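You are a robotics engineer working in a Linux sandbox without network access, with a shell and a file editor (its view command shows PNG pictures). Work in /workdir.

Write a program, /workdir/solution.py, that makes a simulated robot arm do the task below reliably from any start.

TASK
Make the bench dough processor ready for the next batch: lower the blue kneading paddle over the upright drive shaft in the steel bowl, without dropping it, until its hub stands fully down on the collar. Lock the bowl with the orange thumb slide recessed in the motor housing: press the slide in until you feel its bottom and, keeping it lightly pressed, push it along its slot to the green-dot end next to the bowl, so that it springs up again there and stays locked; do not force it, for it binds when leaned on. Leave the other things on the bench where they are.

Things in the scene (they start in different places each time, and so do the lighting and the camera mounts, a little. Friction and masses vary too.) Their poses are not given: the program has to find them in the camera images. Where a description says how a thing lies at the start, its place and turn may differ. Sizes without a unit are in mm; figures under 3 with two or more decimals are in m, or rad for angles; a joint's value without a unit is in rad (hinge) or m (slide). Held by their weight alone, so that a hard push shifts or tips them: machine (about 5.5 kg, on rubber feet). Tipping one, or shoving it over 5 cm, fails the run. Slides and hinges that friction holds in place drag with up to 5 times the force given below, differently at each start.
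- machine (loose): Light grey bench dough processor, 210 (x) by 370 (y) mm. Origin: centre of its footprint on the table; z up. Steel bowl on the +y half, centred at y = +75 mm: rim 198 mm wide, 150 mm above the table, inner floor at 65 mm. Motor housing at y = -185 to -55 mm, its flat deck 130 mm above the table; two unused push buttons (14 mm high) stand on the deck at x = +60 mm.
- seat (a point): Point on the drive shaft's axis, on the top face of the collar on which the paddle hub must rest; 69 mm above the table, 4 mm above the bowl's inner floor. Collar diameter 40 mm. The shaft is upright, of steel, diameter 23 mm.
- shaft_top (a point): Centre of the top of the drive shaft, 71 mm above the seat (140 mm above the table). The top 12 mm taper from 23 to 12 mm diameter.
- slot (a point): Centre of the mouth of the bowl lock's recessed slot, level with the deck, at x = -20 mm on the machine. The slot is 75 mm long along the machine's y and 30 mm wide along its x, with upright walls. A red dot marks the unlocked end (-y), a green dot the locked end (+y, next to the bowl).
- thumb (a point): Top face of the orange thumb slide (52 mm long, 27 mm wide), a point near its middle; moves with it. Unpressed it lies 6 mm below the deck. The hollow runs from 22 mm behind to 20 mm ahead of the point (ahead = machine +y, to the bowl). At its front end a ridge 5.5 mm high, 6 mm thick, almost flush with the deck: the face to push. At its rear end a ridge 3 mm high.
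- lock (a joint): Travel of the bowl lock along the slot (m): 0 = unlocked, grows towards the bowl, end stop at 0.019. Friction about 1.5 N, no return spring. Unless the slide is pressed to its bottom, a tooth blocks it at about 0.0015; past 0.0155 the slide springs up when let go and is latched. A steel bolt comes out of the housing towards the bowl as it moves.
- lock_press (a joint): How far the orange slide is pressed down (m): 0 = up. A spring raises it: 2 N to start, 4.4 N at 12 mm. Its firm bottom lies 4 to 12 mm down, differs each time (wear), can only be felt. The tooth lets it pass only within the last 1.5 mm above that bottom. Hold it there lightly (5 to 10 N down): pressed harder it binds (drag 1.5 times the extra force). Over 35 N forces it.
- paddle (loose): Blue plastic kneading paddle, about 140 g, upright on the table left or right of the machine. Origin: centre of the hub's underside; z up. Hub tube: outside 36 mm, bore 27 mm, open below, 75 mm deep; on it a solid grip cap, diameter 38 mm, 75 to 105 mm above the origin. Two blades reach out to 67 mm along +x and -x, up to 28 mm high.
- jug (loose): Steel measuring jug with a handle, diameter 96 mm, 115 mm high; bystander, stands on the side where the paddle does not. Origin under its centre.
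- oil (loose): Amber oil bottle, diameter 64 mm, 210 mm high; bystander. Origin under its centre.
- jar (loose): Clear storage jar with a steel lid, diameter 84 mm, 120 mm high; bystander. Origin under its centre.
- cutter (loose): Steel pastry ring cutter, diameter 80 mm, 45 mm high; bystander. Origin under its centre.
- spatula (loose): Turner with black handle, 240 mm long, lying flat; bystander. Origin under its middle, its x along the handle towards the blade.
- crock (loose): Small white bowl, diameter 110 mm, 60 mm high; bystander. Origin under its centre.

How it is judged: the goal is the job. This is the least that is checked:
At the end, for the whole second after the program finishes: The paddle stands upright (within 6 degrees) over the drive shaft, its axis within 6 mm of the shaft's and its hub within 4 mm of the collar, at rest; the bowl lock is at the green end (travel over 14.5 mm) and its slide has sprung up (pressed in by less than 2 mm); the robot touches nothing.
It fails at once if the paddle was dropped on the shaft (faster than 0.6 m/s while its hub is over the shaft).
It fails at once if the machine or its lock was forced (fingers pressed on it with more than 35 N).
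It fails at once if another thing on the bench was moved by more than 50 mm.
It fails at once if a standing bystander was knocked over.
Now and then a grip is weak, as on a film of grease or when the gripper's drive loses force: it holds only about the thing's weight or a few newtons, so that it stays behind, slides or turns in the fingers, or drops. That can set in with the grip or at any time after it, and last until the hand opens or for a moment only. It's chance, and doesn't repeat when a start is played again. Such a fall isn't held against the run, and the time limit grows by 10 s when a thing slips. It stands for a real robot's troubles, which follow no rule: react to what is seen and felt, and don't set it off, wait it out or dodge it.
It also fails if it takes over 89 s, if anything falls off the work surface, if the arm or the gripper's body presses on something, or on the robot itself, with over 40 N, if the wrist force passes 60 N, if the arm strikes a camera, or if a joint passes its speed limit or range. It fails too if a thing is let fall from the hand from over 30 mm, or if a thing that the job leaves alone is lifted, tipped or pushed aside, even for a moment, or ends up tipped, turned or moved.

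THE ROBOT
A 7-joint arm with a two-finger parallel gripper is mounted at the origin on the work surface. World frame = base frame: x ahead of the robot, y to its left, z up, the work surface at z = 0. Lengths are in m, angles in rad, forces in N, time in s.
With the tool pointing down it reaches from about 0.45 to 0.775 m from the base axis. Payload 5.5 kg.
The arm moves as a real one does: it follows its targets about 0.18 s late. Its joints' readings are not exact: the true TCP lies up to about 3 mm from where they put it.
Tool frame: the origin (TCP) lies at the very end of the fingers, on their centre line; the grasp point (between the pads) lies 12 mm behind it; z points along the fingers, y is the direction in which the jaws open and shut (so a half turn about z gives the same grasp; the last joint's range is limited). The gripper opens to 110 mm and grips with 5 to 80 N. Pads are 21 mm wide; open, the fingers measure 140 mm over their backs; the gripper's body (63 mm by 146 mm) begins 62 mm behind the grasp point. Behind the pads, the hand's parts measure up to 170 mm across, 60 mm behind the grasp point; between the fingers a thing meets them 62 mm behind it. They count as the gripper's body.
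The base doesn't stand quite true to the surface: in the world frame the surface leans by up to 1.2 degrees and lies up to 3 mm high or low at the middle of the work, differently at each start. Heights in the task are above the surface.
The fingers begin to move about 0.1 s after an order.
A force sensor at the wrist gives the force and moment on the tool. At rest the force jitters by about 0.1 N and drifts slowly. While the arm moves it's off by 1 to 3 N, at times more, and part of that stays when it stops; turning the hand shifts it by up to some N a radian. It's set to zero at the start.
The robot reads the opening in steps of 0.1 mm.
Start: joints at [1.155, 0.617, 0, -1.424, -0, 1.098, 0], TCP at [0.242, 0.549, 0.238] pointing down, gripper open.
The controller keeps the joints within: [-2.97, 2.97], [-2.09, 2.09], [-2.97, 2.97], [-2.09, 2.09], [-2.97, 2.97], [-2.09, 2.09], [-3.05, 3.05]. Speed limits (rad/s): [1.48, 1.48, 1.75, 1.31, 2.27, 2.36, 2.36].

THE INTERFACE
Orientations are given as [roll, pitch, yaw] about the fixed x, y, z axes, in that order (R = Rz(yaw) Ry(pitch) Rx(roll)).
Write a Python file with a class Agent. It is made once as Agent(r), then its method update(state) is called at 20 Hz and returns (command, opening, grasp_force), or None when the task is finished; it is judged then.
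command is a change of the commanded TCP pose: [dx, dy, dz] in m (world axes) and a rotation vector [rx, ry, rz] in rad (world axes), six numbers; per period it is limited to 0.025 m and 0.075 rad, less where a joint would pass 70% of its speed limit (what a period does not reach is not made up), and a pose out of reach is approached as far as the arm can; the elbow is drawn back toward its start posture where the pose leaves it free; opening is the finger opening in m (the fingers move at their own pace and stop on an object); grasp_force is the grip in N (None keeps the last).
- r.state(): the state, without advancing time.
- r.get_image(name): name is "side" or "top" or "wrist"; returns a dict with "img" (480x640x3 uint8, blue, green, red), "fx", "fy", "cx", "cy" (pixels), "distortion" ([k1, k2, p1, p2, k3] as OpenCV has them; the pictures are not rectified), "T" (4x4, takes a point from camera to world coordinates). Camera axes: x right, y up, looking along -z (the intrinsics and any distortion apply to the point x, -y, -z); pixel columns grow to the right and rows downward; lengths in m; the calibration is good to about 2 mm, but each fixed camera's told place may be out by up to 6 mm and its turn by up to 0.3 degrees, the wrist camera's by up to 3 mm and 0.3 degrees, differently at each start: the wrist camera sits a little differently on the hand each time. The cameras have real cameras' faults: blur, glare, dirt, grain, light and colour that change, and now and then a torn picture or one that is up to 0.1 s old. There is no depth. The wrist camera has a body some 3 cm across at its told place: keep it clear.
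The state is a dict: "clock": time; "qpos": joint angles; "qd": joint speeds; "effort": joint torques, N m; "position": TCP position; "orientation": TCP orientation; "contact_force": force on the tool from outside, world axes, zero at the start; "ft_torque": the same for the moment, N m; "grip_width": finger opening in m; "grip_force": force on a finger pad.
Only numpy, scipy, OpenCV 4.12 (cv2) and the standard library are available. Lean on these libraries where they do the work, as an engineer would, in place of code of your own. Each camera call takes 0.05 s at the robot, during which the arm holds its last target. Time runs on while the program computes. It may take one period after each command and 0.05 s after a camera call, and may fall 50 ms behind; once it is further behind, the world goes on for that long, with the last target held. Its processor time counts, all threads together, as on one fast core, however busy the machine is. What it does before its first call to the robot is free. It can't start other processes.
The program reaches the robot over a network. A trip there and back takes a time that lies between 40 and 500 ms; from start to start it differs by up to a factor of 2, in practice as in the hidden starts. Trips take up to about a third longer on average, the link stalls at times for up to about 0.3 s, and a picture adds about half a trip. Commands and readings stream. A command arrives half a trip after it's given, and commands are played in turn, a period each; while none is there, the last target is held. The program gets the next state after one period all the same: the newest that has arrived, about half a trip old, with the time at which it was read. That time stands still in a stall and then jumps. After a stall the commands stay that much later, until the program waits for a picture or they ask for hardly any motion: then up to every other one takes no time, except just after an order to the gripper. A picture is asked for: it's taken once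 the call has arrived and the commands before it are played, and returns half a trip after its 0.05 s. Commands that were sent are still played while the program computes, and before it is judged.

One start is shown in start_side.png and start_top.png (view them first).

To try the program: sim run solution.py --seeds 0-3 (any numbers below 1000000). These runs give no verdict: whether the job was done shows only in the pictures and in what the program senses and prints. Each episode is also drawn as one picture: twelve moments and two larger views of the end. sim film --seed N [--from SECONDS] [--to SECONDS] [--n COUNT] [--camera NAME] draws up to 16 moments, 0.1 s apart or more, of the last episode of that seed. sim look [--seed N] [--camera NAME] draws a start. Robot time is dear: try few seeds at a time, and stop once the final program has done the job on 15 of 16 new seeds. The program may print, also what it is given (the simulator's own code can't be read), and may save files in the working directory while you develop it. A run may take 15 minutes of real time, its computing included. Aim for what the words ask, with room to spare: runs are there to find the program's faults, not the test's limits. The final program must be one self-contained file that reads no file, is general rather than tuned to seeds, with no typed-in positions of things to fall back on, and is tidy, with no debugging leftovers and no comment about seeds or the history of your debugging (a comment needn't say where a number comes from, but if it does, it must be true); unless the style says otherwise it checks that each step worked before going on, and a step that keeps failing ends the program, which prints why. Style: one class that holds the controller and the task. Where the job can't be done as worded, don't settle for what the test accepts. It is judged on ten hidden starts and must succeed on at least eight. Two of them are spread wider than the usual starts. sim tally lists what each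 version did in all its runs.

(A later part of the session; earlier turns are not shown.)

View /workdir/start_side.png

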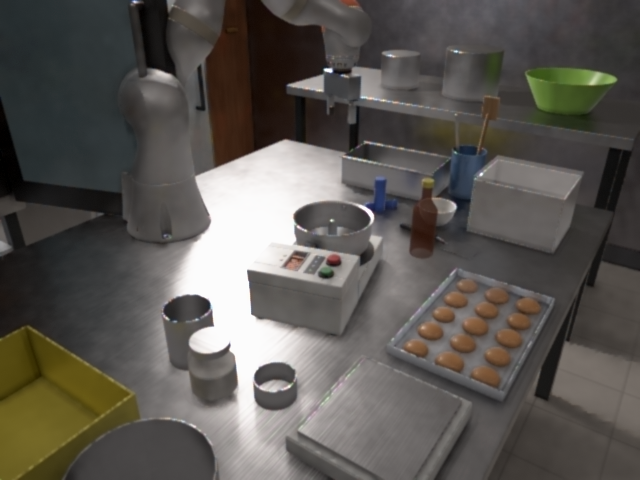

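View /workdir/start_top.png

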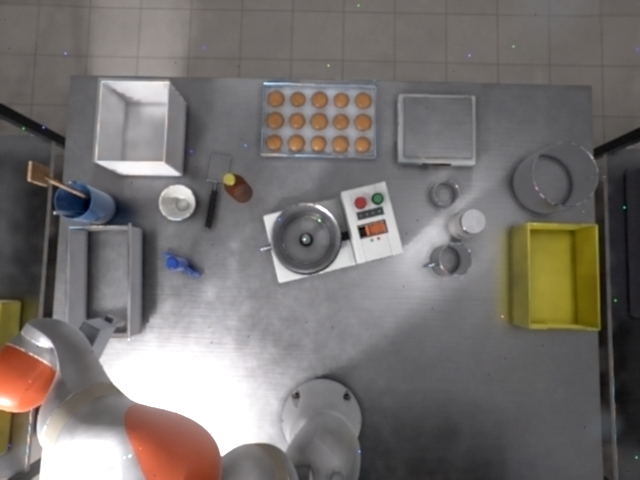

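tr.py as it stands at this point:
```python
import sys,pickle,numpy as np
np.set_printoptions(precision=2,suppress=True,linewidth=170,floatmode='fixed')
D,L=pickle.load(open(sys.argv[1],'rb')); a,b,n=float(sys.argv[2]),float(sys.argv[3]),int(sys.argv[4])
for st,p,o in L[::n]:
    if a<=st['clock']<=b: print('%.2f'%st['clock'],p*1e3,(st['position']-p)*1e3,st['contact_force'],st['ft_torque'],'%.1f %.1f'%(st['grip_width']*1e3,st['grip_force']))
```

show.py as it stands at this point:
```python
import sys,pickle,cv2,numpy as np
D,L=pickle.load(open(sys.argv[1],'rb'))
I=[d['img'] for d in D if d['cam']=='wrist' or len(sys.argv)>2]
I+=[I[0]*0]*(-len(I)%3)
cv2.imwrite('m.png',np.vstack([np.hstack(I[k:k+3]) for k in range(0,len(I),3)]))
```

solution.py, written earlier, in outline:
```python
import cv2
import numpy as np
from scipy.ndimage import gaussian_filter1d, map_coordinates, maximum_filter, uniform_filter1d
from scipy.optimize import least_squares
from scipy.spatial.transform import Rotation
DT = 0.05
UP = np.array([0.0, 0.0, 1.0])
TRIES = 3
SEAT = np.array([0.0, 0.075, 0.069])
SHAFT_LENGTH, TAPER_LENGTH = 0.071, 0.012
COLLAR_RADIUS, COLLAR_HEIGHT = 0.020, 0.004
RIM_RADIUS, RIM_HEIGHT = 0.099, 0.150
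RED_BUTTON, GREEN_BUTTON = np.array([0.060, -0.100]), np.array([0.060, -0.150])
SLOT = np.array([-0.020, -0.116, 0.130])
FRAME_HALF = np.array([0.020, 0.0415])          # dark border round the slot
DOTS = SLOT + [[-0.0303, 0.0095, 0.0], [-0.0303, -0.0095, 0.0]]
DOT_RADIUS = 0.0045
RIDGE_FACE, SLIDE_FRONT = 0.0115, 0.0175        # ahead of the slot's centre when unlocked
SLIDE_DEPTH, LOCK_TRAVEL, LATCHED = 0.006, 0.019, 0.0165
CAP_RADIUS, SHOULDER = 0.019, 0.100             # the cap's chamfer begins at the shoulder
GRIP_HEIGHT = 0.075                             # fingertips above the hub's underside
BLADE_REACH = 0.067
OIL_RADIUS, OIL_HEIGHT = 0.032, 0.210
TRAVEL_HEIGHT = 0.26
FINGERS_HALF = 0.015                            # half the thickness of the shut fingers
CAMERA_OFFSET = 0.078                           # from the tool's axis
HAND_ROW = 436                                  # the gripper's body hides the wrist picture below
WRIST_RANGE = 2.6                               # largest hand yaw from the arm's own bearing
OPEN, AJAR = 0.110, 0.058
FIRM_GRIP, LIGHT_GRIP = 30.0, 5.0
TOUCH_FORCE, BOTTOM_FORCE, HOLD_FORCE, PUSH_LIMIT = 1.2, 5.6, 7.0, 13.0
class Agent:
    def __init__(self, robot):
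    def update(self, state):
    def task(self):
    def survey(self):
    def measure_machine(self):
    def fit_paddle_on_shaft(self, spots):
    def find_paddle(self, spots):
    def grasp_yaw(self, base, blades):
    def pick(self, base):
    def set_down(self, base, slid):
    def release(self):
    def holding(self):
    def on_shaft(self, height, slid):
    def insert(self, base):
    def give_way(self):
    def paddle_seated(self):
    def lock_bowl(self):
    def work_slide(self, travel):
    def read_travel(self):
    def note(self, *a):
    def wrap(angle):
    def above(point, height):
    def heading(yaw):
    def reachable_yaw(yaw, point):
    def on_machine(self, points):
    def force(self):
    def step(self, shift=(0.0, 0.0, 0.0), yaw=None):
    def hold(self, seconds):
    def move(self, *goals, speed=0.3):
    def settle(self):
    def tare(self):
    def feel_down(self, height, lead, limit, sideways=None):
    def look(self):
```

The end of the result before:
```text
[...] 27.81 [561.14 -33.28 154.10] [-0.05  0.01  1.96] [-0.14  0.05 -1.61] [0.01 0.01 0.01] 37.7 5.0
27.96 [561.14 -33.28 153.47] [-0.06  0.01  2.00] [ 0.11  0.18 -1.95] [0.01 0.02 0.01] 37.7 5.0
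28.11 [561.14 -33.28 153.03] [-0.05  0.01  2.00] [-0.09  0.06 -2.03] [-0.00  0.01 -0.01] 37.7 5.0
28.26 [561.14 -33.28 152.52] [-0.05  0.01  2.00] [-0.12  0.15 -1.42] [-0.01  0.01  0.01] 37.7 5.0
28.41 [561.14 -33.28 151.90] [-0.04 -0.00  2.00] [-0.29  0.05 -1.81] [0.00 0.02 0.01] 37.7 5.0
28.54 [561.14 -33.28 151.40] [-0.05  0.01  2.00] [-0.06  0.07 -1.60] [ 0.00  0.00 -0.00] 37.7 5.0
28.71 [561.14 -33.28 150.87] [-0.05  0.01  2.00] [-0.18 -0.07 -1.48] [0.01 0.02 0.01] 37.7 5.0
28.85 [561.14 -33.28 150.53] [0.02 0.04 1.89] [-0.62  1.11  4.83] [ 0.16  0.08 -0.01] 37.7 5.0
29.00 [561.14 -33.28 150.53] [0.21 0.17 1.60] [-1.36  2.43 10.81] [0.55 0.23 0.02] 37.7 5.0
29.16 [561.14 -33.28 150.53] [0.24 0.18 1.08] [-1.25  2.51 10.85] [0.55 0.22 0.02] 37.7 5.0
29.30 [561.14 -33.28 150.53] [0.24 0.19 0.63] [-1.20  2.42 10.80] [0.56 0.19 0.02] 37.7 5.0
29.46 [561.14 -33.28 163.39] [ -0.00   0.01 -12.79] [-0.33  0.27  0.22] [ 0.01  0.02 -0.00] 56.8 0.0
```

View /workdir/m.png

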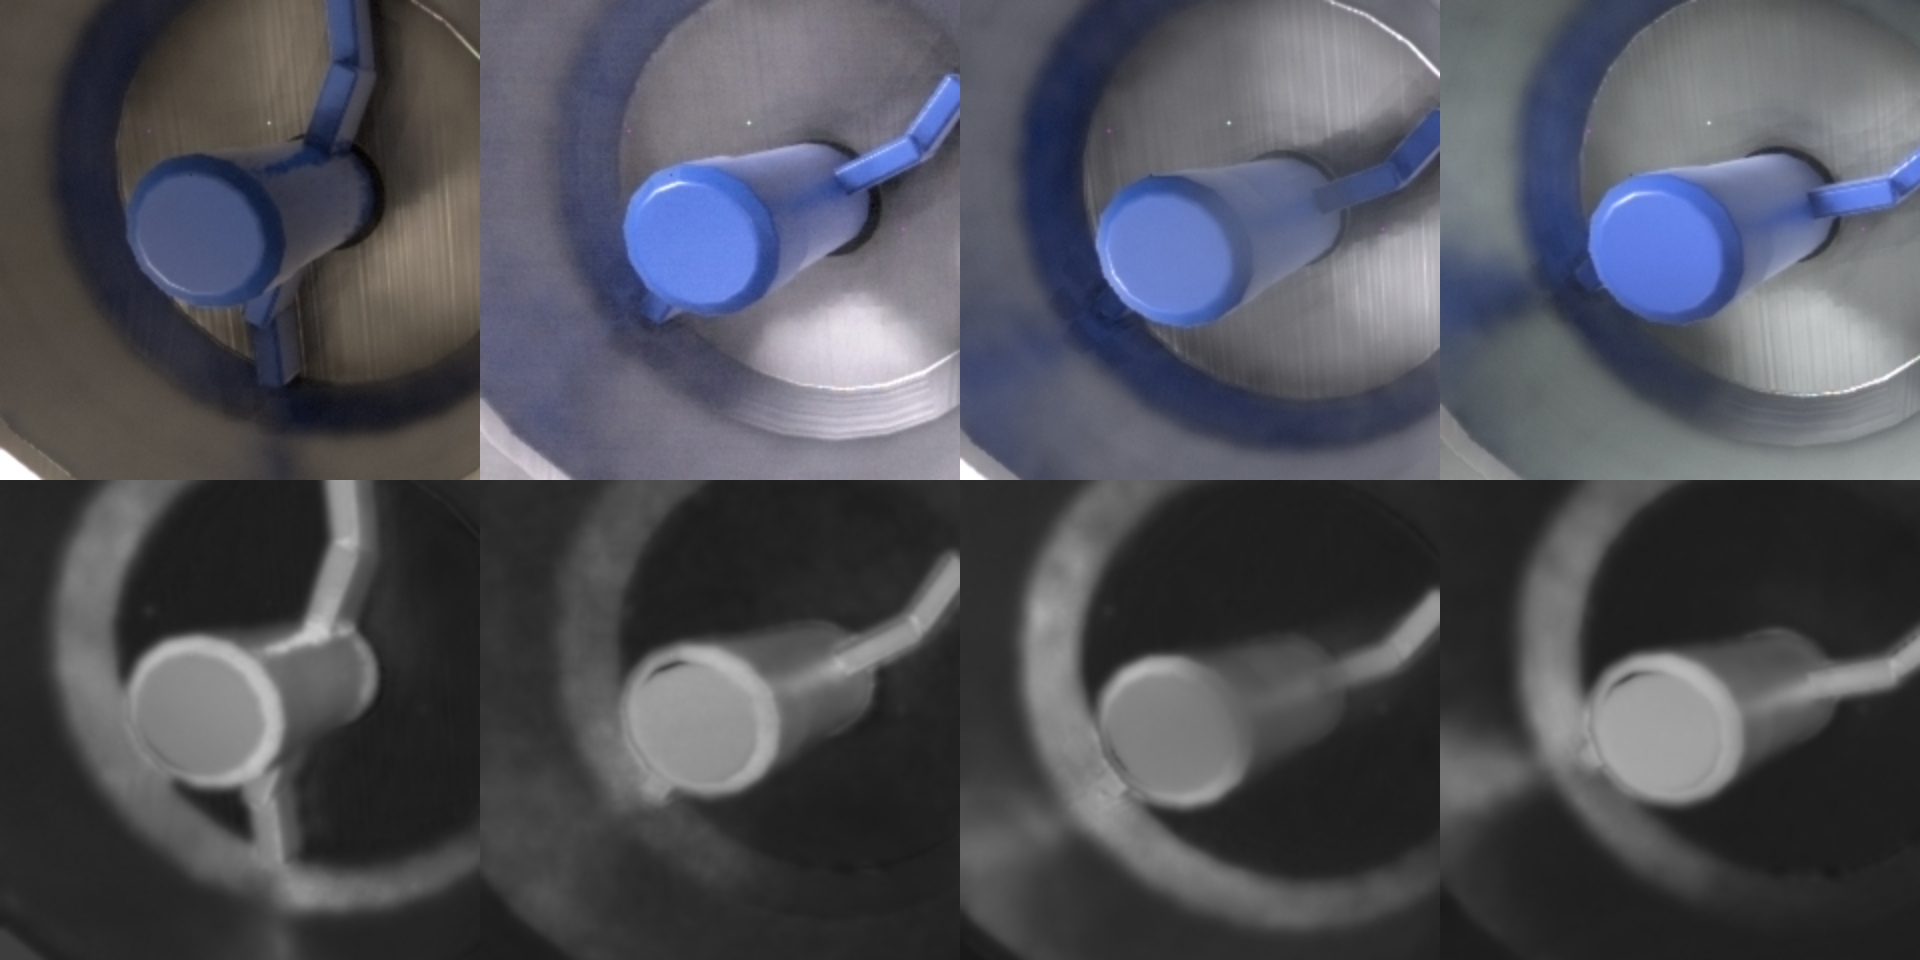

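```bash
cd /workdir; cat > t6.py <<'E'
import cv2,numpy as np,pickle,glob
from solution import *
np.set_printoptions(precision=1,suppress=True,linewidth=170)
for f in sorted(glob.glob('data/r1*'))[1:]:
    D,L=pickle.load(open(f,'rb')); a=Agent.__new__(Agent); a.note=lambda *x:0; a.mount=np.zeros(6)
    a.machine=a.spot_machine(D[0]); oil=a.spot_oil(D[0],D[1])
    a.fit_machine(D[2:4],np.r_[0.02, 0.02, 0.006, 0.01, 0.01, 0.1, [0.002] * 3, [0.003] * 3],True)
    seat=a.on_machine(SEAT+SHOULDER*UP)-SHOULDER*UP
    out=[]
    for sp in (.001,.002,.004):
        b,s=a.fit_cap([D[8]],seat,np.array([sp,sp,sp])); out+=[(b-seat)*1e3,round(s,2)]
    k=[i for i,l in enumerate(L) if 4.9<l[0]['grip_force']<5.1 and l[0]['grip_width']>.03][0]
    print(f[5:],oil*100,*out,np.array([l[0]['grip_width']*1e3 for l in L[k-2:k+14:3]]), 'pic %.2f'%(D[1]['st']['clock']-D[0]['st']['clock']))
E
python3 t6.py
```

```text
r17954_3526.pkl [59.2 36.4  0. ] [-0.3  0.  -0.6] 0.88 [-0.5  0.5 -2.3] 0.85 [-0.7  1.  -3.7] 0.85 [37.5 38.1 38.1 38.1 38.1 38.1] pic 0.43
r17955_944.pkl [61.6 37.2  0. ] [0.3 1.6 0.7] 0.72 [0.3 1.4 1.4] 0.72 [0.4 1.2 2.1] 0.75 [37.4 37.5 37.5 37.5 37.5 37.5] pic 0.39
r18026_3806.pkl [47.2 -1.2  0. ] [-0.1  0.3 -0.5] 0.8 [-0.1  0.6 -1.4] 0.82 [-0.2  1.  -2.3] 0.82 [37.5 38.1 38.1 38.1 38.1 38.1] pic 0.38
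r18028_2091.pkl [62.  41.6  0. ] [ 0.6  0.1 -0.4] 0.78 [ 0.5  0.4 -1.3] 0.8 [ 0.4  1.1 -3.1] 0.9 [37.5 38.1 38.1 38.1 38.1 38.1] pic 0.40
r18038_939.pkl [58.8 41.2  0. ] [ 0.1 -0.1 -0.8] 0.92 [ 0.   0.2 -1.8] 0.95 [-0.1  0.6 -2.7] 0.95 [37.5 38.1 38.1 38.1 38.1 38.1] pic 0.59
r18039_8.pkl [64.4 55.6  0. ] [ 0.3 -0.  -0.4] 0.55 [ 0.3  0.3 -1.1] 0.55 [ 0.3  0.6 -1.9] 0.57 [37.4 37.9 37.9 37.9 37.9 37.9] pic 0.66
r18078_5788.pkl [63.6 38.   0. ] [ 0.5  0.6 -0.4] 1.0 [ 0.5  0.9 -1.2] 1.0 [ 0.5  1.2 -1.8] 1.0 [37.5 38.1 38.1 38.1 38.1 38.1] pic 0.38
r18086_9642.pkl [58.8 38.   0. ] [ 0.4  2.  -0.2] 0.78 [ 0.3  2.6 -1.7] 0.8 [ 0.3  3.1 -2.9] 0.8 [37.5 38.1 38.1 38.1 38.1 38.1] pic 0.42
r18088_4304.pkl [60.  34.4  0. ] [0.7 2.1 0.4] 0.75 [0.7 2.2 0.4] 0.78 [0.7 2.2 0.4] 0.78 [37.4 37.5 37.5 37.5 37.5 37.5] pic 0.57
r18101_8973.pkl [57.2 38.   0. ] [0.3 0.8 0. ] 0.75 [ 0.3  1.  -0.5] 0.78 [ 0.2  1.2 -1.1] 0.8 [37.4 37.9 37.9 37.7 37.7 37.7] pic 0.56
```

```bash
cd /workdir; cat > t7.py <<'E'
import cv2,numpy as np,pickle,glob
from solution import *
np.set_printoptions(precision=3,suppress=True,linewidth=170)
O=[]
for f in sorted(glob.glob('data/r1*')):
    D,L=pickle.load(open(f,'rb')); a=Agent.__new__(Agent)
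    S=[]
    for view in D[:2]:
        b,g,r=a.colours(view)
        amber=np.clip(r-g,0,.4)
        body=np.mean([a.sample(view,amber,a.bench(z)) for z in (.04,.08,.12)],0)
        cap=a.sample(view,np.clip(g-b,0,.4),a.bench(.205))
        S+=[a.spots(body,4),a.spots(cap,2.5)]
    sc=np.prod([s.clip(0)+e for s,e in zip(S,(.01,.02,.01,.02))],0)**.25
    print(f); 
    for c in a.peaks(sc,3): print('  ',a.bench(0)[c],round(sc[c],3),np.array([s[c] for s in S]))
    if '3806' in f: cv2.imwrite('m.png',np.hstack([D[0]['img'],D[1]['img']]))
E
python3 t7.py
```

View /workdir/m.png

```text
data/r17696_9363.pkl
   [0.592 0.428 0.   ] 0.137 [0.066 0.174 0.168 0.116]
   [ 0.576 -0.64   0.   ] 0.087 [0.065 0.09  0.029 0.158]
   [ 0.504 -0.088  0.   ] 0.075 [ 0.171  0.166  0.038 -0.001]
data/r17954_3526.pkl
   [0.592 0.364 0.   ] 0.15 [0.101 0.219 0.142 0.108]
   [ 0.516 -0.096  0.   ] 0.077 [ 0.172  0.187  0.037 -0.001]
   [ 0.576 -0.64   0.   ] 0.074 [0.056 0.089 0.011 0.175]
data/r17955_944.pkl
   [0.616 0.372 0.   ] 0.146 [0.1   0.232 0.111 0.116]
   [ 0.58 -0.64  0.  ] 0.072 [0.077 0.061 0.009 0.184]
   [ 0.528 -0.02   0.   ] 0.069 [ 0.178  0.178  0.021 -0.005]
data/r18026_3806.pkl
   [ 0.472 -0.012  0.   ] 0.065 [ 0.167  0.096  0.034 -0.001]
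   [0.56  0.364 0.   ] 0.056 [0.003 0.024 0.066 0.205]
   [ 0.896 -0.092  0.   ] 0.046 [ 0.06   0.055  0.032 -0.001]
data/r18028_2091.pkl
   [0.62  0.416 0.   ] 0.209 [0.192 0.223 0.159 0.208]
   [ 0.552 -0.056  0.   ] 0.075 [0.166 0.193 0.029 0.002]
   [ 0.572 -0.64   0.   ] 0.063 [0.042 0.078 0.005 0.183]
data/r18038_939.pkl
   [0.588 0.412 0.   ] 0.146 [0.05  0.179 0.165 0.198]
   [ 0.58 -0.64  0.  ] 0.08 [0.069 0.085 0.016 0.166]
   [ 0.48  -0.052  0.   ] 0.066 [ 0.186  0.146  0.02  -0.004]
data/r18039_8.pkl
   [0.644 0.556 0.   ] 0.162 [0.191 0.224 0.06  0.181]
   [ 0.548 -0.12   0.   ] 0.074 [ 0.167  0.174  0.034 -0.001]
   [ 0.576 -0.64   0.   ] 0.056 [0.021 0.092 0.003 0.192]
data/r18078_5788.pkl
   [0.636 0.38  0.   ] 0.144 [0.05  0.225 0.118 0.208]
   [ 0.564 -0.116  0.   ] 0.078 [0.18  0.174 0.041 0.   ]
   [ 0.872 -0.1    0.   ] 0.056 [ 0.061  0.114  0.04  -0.002]
data/r18086_9642.pkl
   [0.588 0.38  0.   ] 0.16 [0.126 0.234 0.079 0.192]
   [ 0.592 -0.136  0.   ] 0.07 [ 0.159  0.167  0.029 -0.001]
   [ 0.568 -0.64   0.   ] 0.068 [0.054 0.089 0.02  0.08 ]
data/r18088_4304.pkl
   [0.6   0.344 0.   ] 0.137 [0.066 0.216 0.129 0.122]
   [ 0.576 -0.64   0.   ] 0.077 [0.064 0.082 0.019 0.143]
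   [ 0.5   -0.196  0.   ] 0.075 [ 0.192  0.152  0.036 -0.   ]
data/r18101_8973.pkl
   [0.572 0.38  0.   ] 0.194 [0.137 0.222 0.188 0.182]
   [ 0.516 -0.228  0.   ] 0.073 [0.168 0.169 0.026 0.004]
   [ 0.572 -0.64   0.   ] 0.07 [0.046 0.08  0.011 0.184]
```

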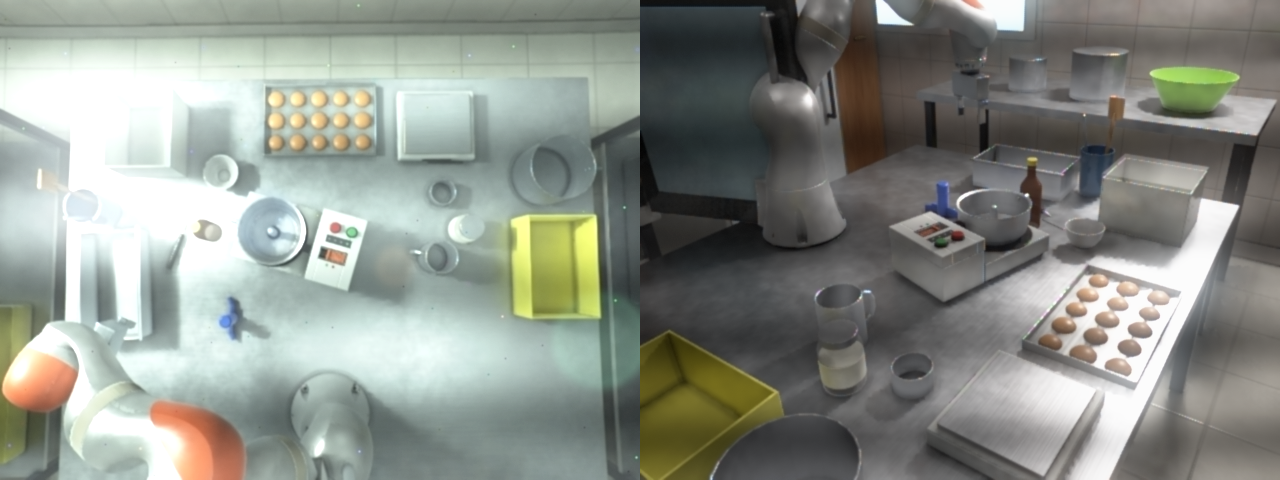

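```bash
cd /workdir; cat > droptail.py <<'E'

_B2=Agent
class Agent(_B2):
    def insert(s,base):
        g=_B2.insert(s,base); k=int(s._r.D[0]['T'][0,3]*1e7)%2
        for c in g:
            yield c
            if (s.position[2]>.2 if k else np.linalg.norm((s.position-base)[:2])>.08): break
        print('drop',k,base,s.position)
        for i in range(4): yield next(g)
        s.opening=.05
        for i in range(6): yield next(g)
        yield from s.move((s.above(base,.3),s.yaw))
        yield from s.hold(.5); s.robot.get_image('wrist'); s.robot.get_image('top'); s.robot.get_image('side')
        raise RuntimeError('drop test')
E
cat solution.py devtail.py droptail.py > drop.py; sim run drop.py --seeds 12-15 | grep -E "seed|drop|saved|peak" | grep -v drawn > o.txt; cat o.txt; python3 - <<'E'
import pickle,cv2,numpy as np,re
F=re.findall(r'data/\S+',open('o.txt').read())
cv2.imwrite('m.png',np.vstack([np.hstack([d['img'] for d in pickle.load(open(f,'rb'))[0][-3:]]) for f in F]))
E
```

View /workdir/m.png

```text
seed 12: ran (20.31 s, 0.27 s of it while the program computed)
  peaks (forces smoothed over 0.04 s; joint_speed as a share of its limit): {'wrist_N': 5.7, 'joint_speed': 0.41}
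    drop 1 [ 0.428  -0.4283  0.0046] [ 0.428  -0.4283  0.2146]
    Stopped: drop test
    saved data/r18209_2091.pkl
seed 13: ran (21.91 s, 0.33 s of it while the program computed)
  peaks (forces smoothed over 0.04 s; joint_speed as a share of its limit): {'wrist_N': 7.05, 'joint_speed': 0.42}
    drop 1 [ 0.4632 -0.2887  0.001 ] [ 0.4632 -0.2887  0.211 ]
    Stopped: drop test
    saved data/r18211_939.pkl
seed 14: ran (31.37 s, 0.42 s of it while the program computed)
  peaks (forces smoothed over 0.04 s; joint_speed as a share of its limit): {'wrist_N': 5.99, 'joint_speed': 0.44}
    drop 0 [ 0.3749  0.294  -0.0037] [0.4045 0.209  0.265 ]
    Stopped: drop test
    saved data/r18235_4304.pkl
seed 15: ran (22.32 s, 0.27 s of it while the program computed)
  peaks (forces smoothed over 0.04 s; joint_speed as a share of its limit): {'wrist_N': 5.73, 'joint_speed': 0.4}
    drop 0 [0.4204 0.4457 0.0061] [0.4657 0.3679 0.265 ]
    Stopped: drop test
    saved data/r18212_5788.pkl
```

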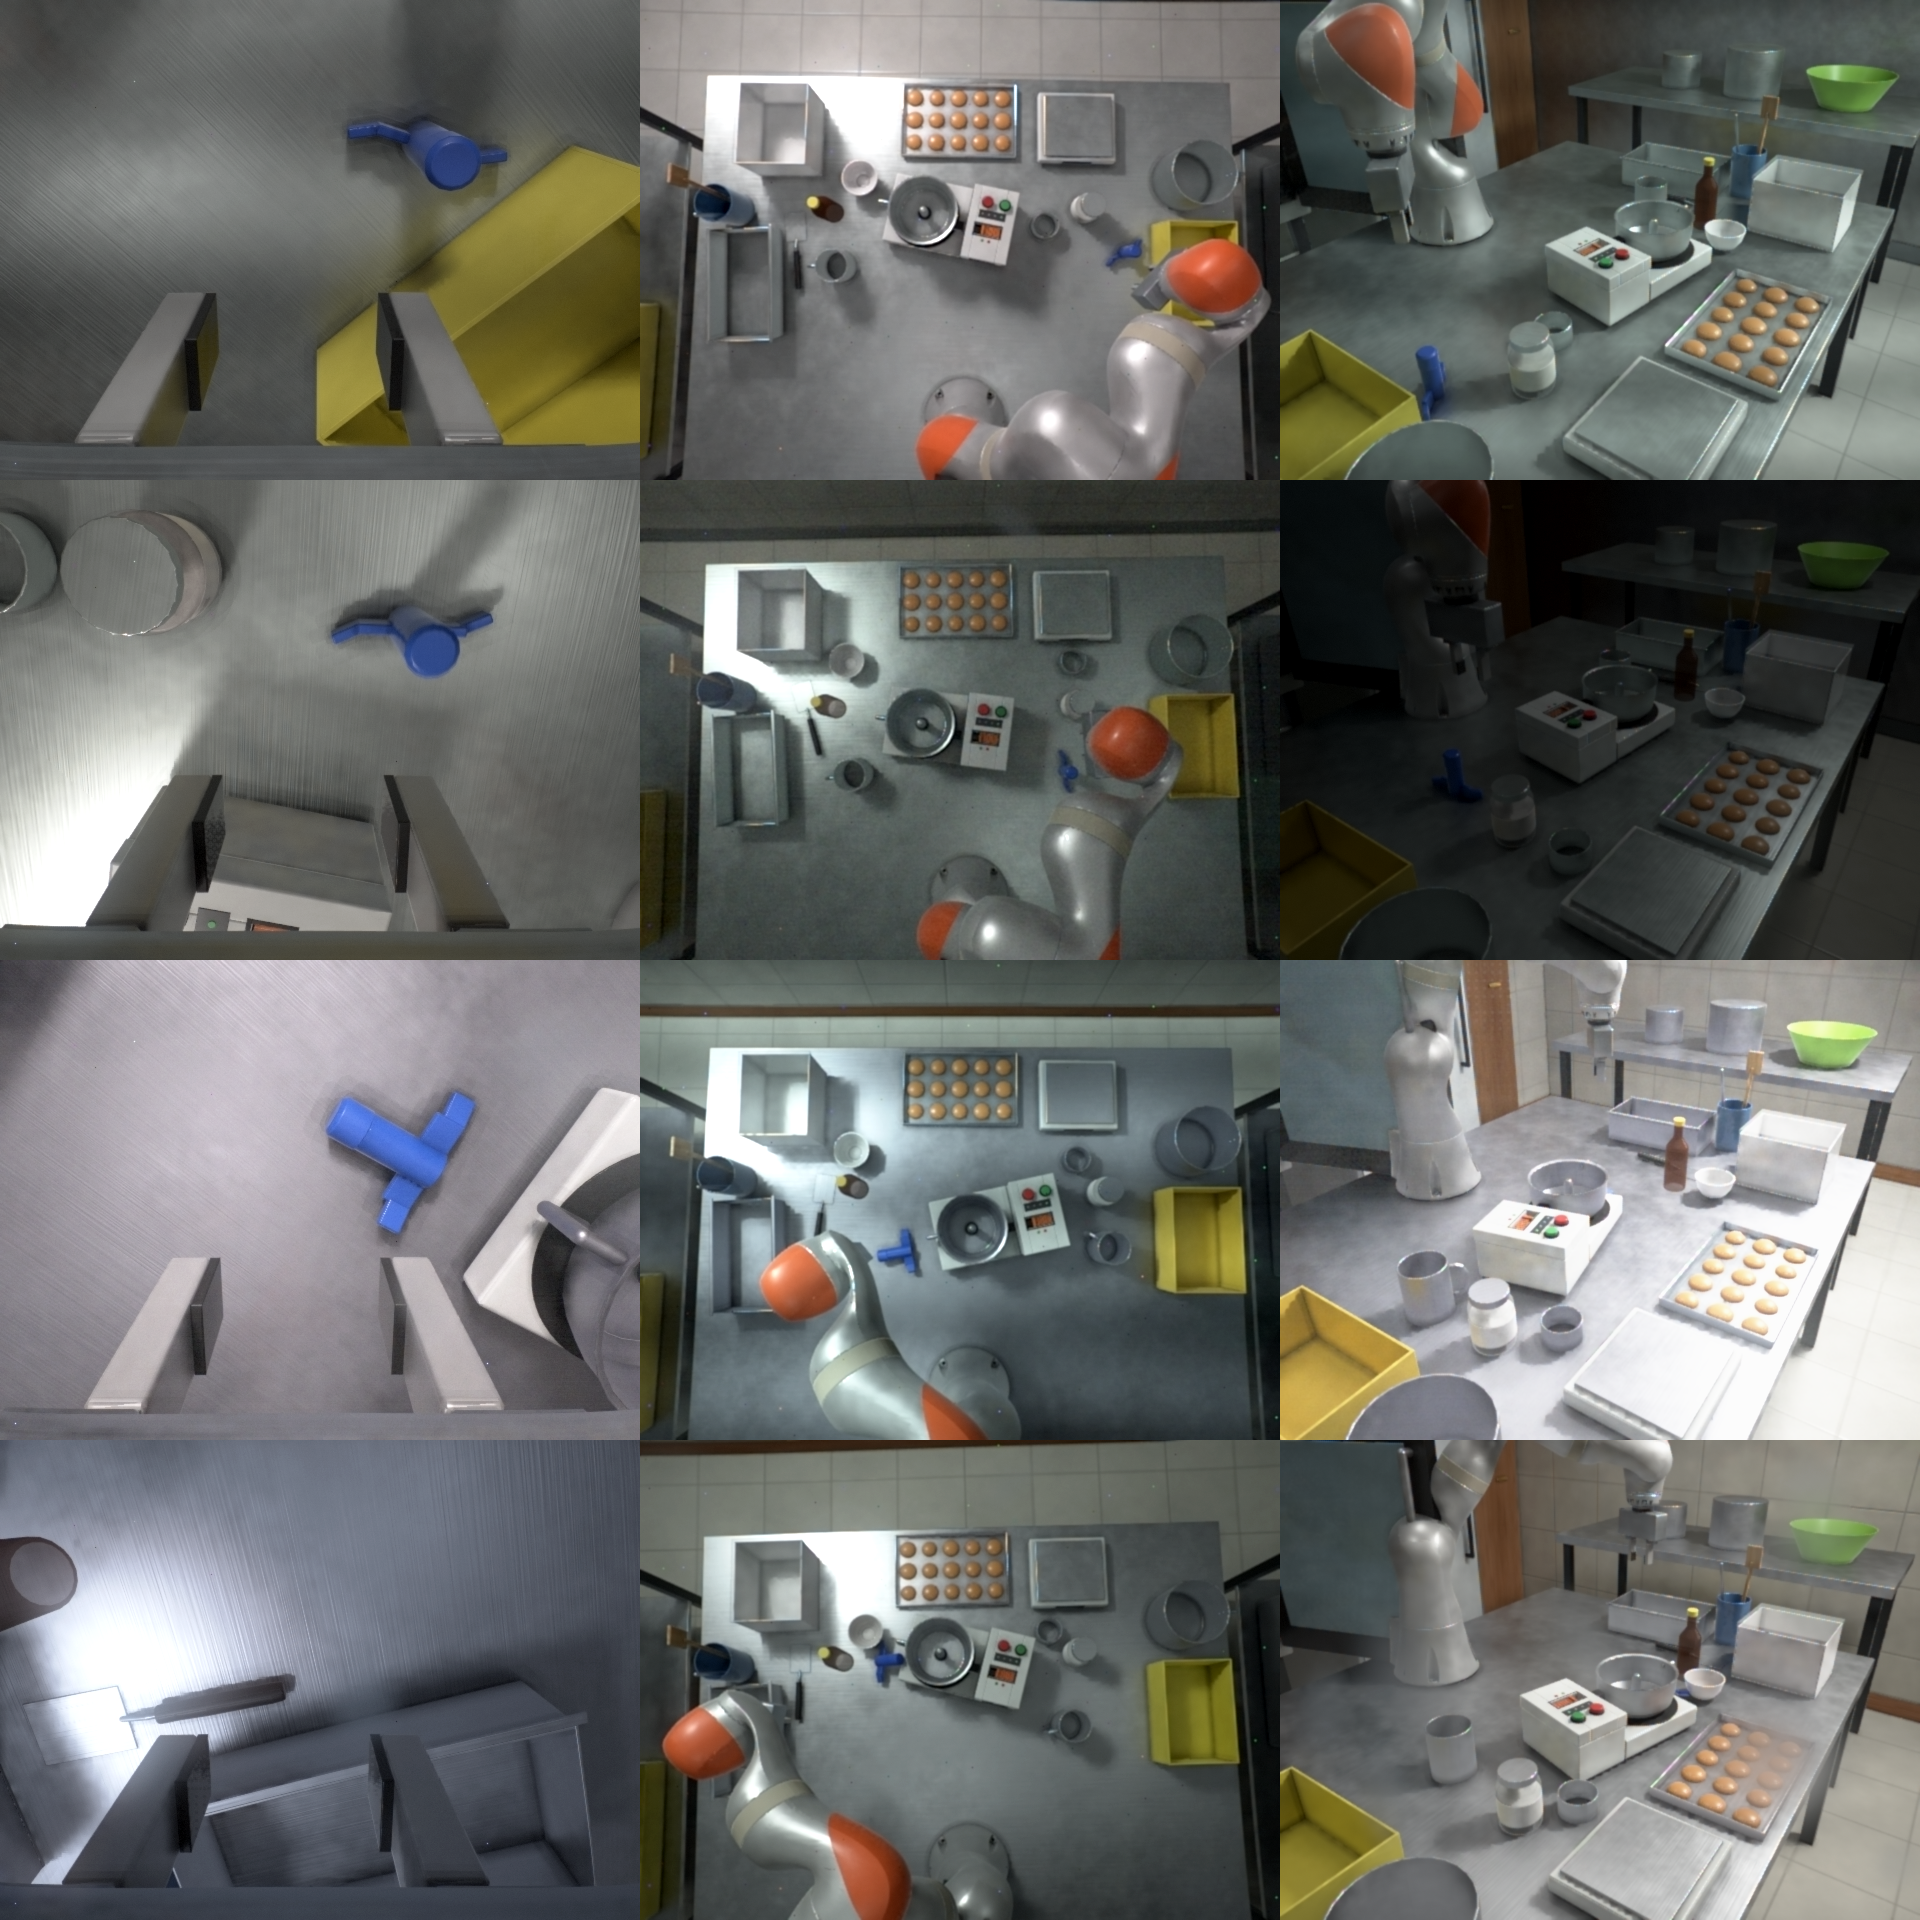

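```bash
cd /workdir; python3 tr.py data/r18235_4304.pkl 13.5 19 2; python3 show.py data/r18235_4304.pkl; sim tally
```

View /workdir/m.png

```text
13.57 [372.39 290.85 127.58] [ 0.19 -0.02 37.50] [-0.22  0.32  0.07] [ 0.00 -0.01  0.02] 58.0 0.0
13.68 [372.35 290.86 112.58] [ 0.28 -0.05 52.35] [-0.11 -0.02  0.57] [-0.01 -0.01  0.01] 58.0 0.0
13.77 [372.33 290.86  97.58] [ 0.30  0.00 65.83] [-0.35  0.24  0.87] [0.00 0.01 0.01] 58.0 0.0
13.88 [372.33 290.86  84.54] [ 0.31  0.06 73.67] [-0.26 -0.72  1.00] [0.00 0.00 0.01] 58.0 0.0
13.97 [372.33 290.86  75.78] [ 0.32  0.10 73.56] [0.40 0.17 0.70] [ 0.00  0.02 -0.00] 58.0 0.0
14.07 [372.33 290.86  71.31] [ 0.29  0.11 67.11] [0.58 1.17 0.27] [-0.01  0.01  0.00] 58.0 0.0
14.18 [372.33 290.86  70.68] [ 0.26  0.14 53.26] [ 0.33 -0.76 -0.08] [-0.01  0.01  0.00] 58.0 0.0
14.27 [372.33 290.86  70.68] [ 0.24  0.15 40.12] [0.66 0.76 0.48] [-0.00 -0.00 -0.00] 58.0 0.0
14.38 [372.33 290.86  70.68] [ 0.16  0.12 25.13] [ 0.33  0.27 -0.99] [ 0.00  0.01 -0.01] 58.0 0.0
14.47 [372.33 290.86  70.68] [ 0.06  0.06 13.87] [-0.20  0.59 -0.66] [ 0.00  0.00 -0.00] 58.0 0.0
14.56 [372.33 290.86  70.68] [0.03 0.03 7.30] [-0.44 -0.15 -1.52] [-0.00  0.00  0.01] 58.0 0.0
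14.68 [372.33 290.86  70.68] [-0.06 -0.02  2.36] [-0.11 -0.13 -0.58] [-0.00 -0.01  0.01] 58.0 0.0
14.77 [372.33 290.86  70.68] [-0.04 -0.02  0.91] [ 0.05 -0.24 -0.45] [ 0.00  0.00 -0.00] 58.0 0.0
14.88 [372.33 290.86  70.68] [-0.02 -0.01  0.29] [ 0.08 -0.07 -0.08] [-0.00  0.00  0.00] 51.2 0.0
14.97 [372.33 290.86  71.11] [ 0.01  0.07 -0.28] [-0.64  0.48  4.23] [ 0.01  0.07 -0.03] 37.5 30.0
15.07 [372.33 290.86  73.25] [ 0.04  0.08 -2.44] [-0.97  0.12  5.85] [-0.02  0.15 -0.01] 37.5 30.0
15.18 [372.33 290.86  77.11] [ 0.05  0.04 -6.37] [0.35 0.01 1.08] [-0.02 -0.10  0.01] 37.8 11.9
15.27 [372.33 290.86  81.39] [  0.04   0.04 -10.68] [0.09 0.30 0.96] [-0.02 -0.09  0.02] 37.8 11.2
15.38 [372.33 290.86  84.39] [  0.03   0.03 -13.69] [ 0.20 -0.05  1.09] [-0.02 -0.09  0.02] 37.8 11.2
15.47 [372.33 290.86  85.68] [ -0.00  -0.02 -14.81] [ 0.07 -0.00 -0.51] [-0.06 -0.08  0.00] 37.8 11.2
15.57 [372.33 290.86  85.68] [ -0.02  -0.02 -13.87] [ 0.49 -0.09 -0.64] [ 0.02 -0.10 -0.01] 37.5 11.2
15.67 [372.33 290.86  85.68] [ -0.04  -0.04 -11.56] [-0.19 -0.08 -1.19] [-0.02 -0.02 -0.01] 37.5 11.2
15.77 [372.33 290.86  85.68] [-0.03 -0.02 -8.11] [ 0.02  0.39 -1.26] [ 0.00 -0.01  0.00] 37.5 11.2
15.88 [372.33 290.86  85.68] [-0.00  0.00 -4.33] [-0.16  0.47 -1.16] [ 0.02 -0.01 -0.00] 37.5 11.2
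15.97 [372.33 290.86  86.18] [ 0.01  0.01 -2.53] [-0.27  0.51 -1.06] [0.01 0.00 0.02] 37.5 11.2
16.67 [372.33 290.86  87.18] [-0.02 -0.01 -1.52] [-0.11  0.17 -1.09] [0.01 0.01 0.00] 37.4 11.2
16.77 [372.33 290.86  88.18] [-0.03 -0.01 -2.52] [-0.02  0.19 -1.14] [ 0.01  0.00 -0.01] 37.4 11.2
16.87 [372.33 290.86  89.18] [-0.03  0.00 -3.52] [-0.18  0.06 -1.29] [ 0.01 -0.01 -0.00] 37.4 11.2
16.98 [372.33 290.86  89.18] [-0.04  0.00 -3.51] [ 0.01  0.24 -1.26] [ 0.00 -0.00  0.01] 37.4 11.2
17.08 [372.33 290.86  89.18] [-0.04 -0.02 -3.22] [-0.12  0.17 -1.37] [-0.00  0.00 -0.00] 37.4 11.2
17.18 [372.33 290.86  89.18] [-0.01 -0.04 -2.62] [ 0.11  0.04 -1.11] [ 0.00 -0.01  0.01] 37.4 11.2
17.27 [372.33 290.86  89.18] [-0.02 -0.01 -1.76] [-0.11  0.61 -1.17] [ 0.01 -0.01  0.00] 37.4 11.2
17.38 [372.33 290.86  89.18] [-0.02 -0.01 -0.87] [-0.16  0.38 -1.13] [0.01 0.00 0.01] 37.4 11.2
17.48 [372.33 290.86  95.61] [-0.01  0.01 -6.75] [0.09 0.27 0.13] [ 0.01 -0.02  0.00] 52.3 0.0
17.56 [372.33 290.86 110.61] [ -0.00   0.01 -21.56] [0.09 0.27 0.13] [ 0.00 -0.02  0.00] 57.0 0.0
17.68 [372.33 290.86 134.18] [  0.00  -0.01 -45.04] [ 0.28  0.03 -0.08] [-0.01 -0.01  0.01] 57.9 0.0
17.77 [372.33 290.86 164.18] [ -0.01   0.01 -75.02] [0.02 0.16 0.11] [ 0.01 -0.00 -0.01] 58.0 0.0
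17.87 [372.33 290.86 194.18] [  -0.02   -0.00 -104.91] [-0.47 -0.06 -0.47] [ 0.00  0.01 -0.00] 58.0 0.0
17.98 [371.48 289.87 222.87] [   0.76    0.92 -130.36] [ 0.26  0.12 -1.30] [-0.01 -0.01 -0.01] 58.0 0.0
18.08 [365.59 282.99 243.82] [   6.66    7.83 -142.00] [ 0.62  0.20 -2.14] [-0.00 -0.00  0.00] 58.0 0.0
18.18 [356.67 272.57 256.19] [  15.75   18.33 -137.40] [ 0.22  0.05 -1.83] [0.01 0.01 0.01] 58.0 0.0
18.28 [347.75 262.15 260.00] [  24.99   28.97 -117.14] [-1.26  0.09 -1.51] [0.00 0.00 0.01] 58.0 0.0
18.38 [341.93 255.36 260.00] [ 31.07  35.95 -91.77] [-0.54 -1.12 -1.04] [-0.00 -0.01  0.01] 58.0 0.0
18.48 [341.11 254.40 260.00] [ 31.62  36.52 -61.31] [1.03 0.70 0.12] [ 0.05 -0.04  0.01] 58.0 0.0
18.57 [341.11 254.40 260.00] [ 29.14  33.59 -38.78] [0.07 2.07 0.94] [ 0.07 -0.06  0.00] 58.0 0.0
18.68 [341.11 254.40 260.00] [ 22.51  25.96 -18.38] [0.66 0.63 2.31] [ 0.03 -0.02  0.00] 58.0 0.0
18.78 [341.11 254.40 260.00] [14.58 16.75 -7.28] [0.23 0.29 1.36] [-0.00  0.01  0.01] 58.0 0.0
18.88 [342.51 256.02 260.00] [ 6.33  7.18 -2.77] [-0.85 -0.67  0.21] [-0.06  0.05  0.01] 58.0 0.0
version 1, probe.py: 1 runs, on seeds 1; peak wrist force 0 N, highest fall 0 mm, largest shift of a thing to be left alone 0 mm
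version 2, survey.py: 2 runs, on seeds 1-2; peak wrist force 2 N, highest fall 0 mm, largest shift of a thing to be left alone 0 mm
version 3, dev.py: 1 runs, on seeds 3; peak wrist force 48 N, highest fall 0 mm, largest shift of a thing to be left alone 0 mm
version 4, dev.py: 2 runs, on seeds 20-21; peak wrist force 19 N, highest fall 0 mm, largest shift of a thing to be left alone 0 mm
version 5, dev.py: 8 runs, on seeds 10-17; peak wrist force 20 N, highest fall 0 mm, largest shift of a thing to be left alone 0 mm
version 6, drop.py: 4 runs, on seeds 12-15; peak wrist force 7 N, highest fall 140 mm, largest shift of a thing to be left alone 0 mm
The program as it stands hasn't run.
```

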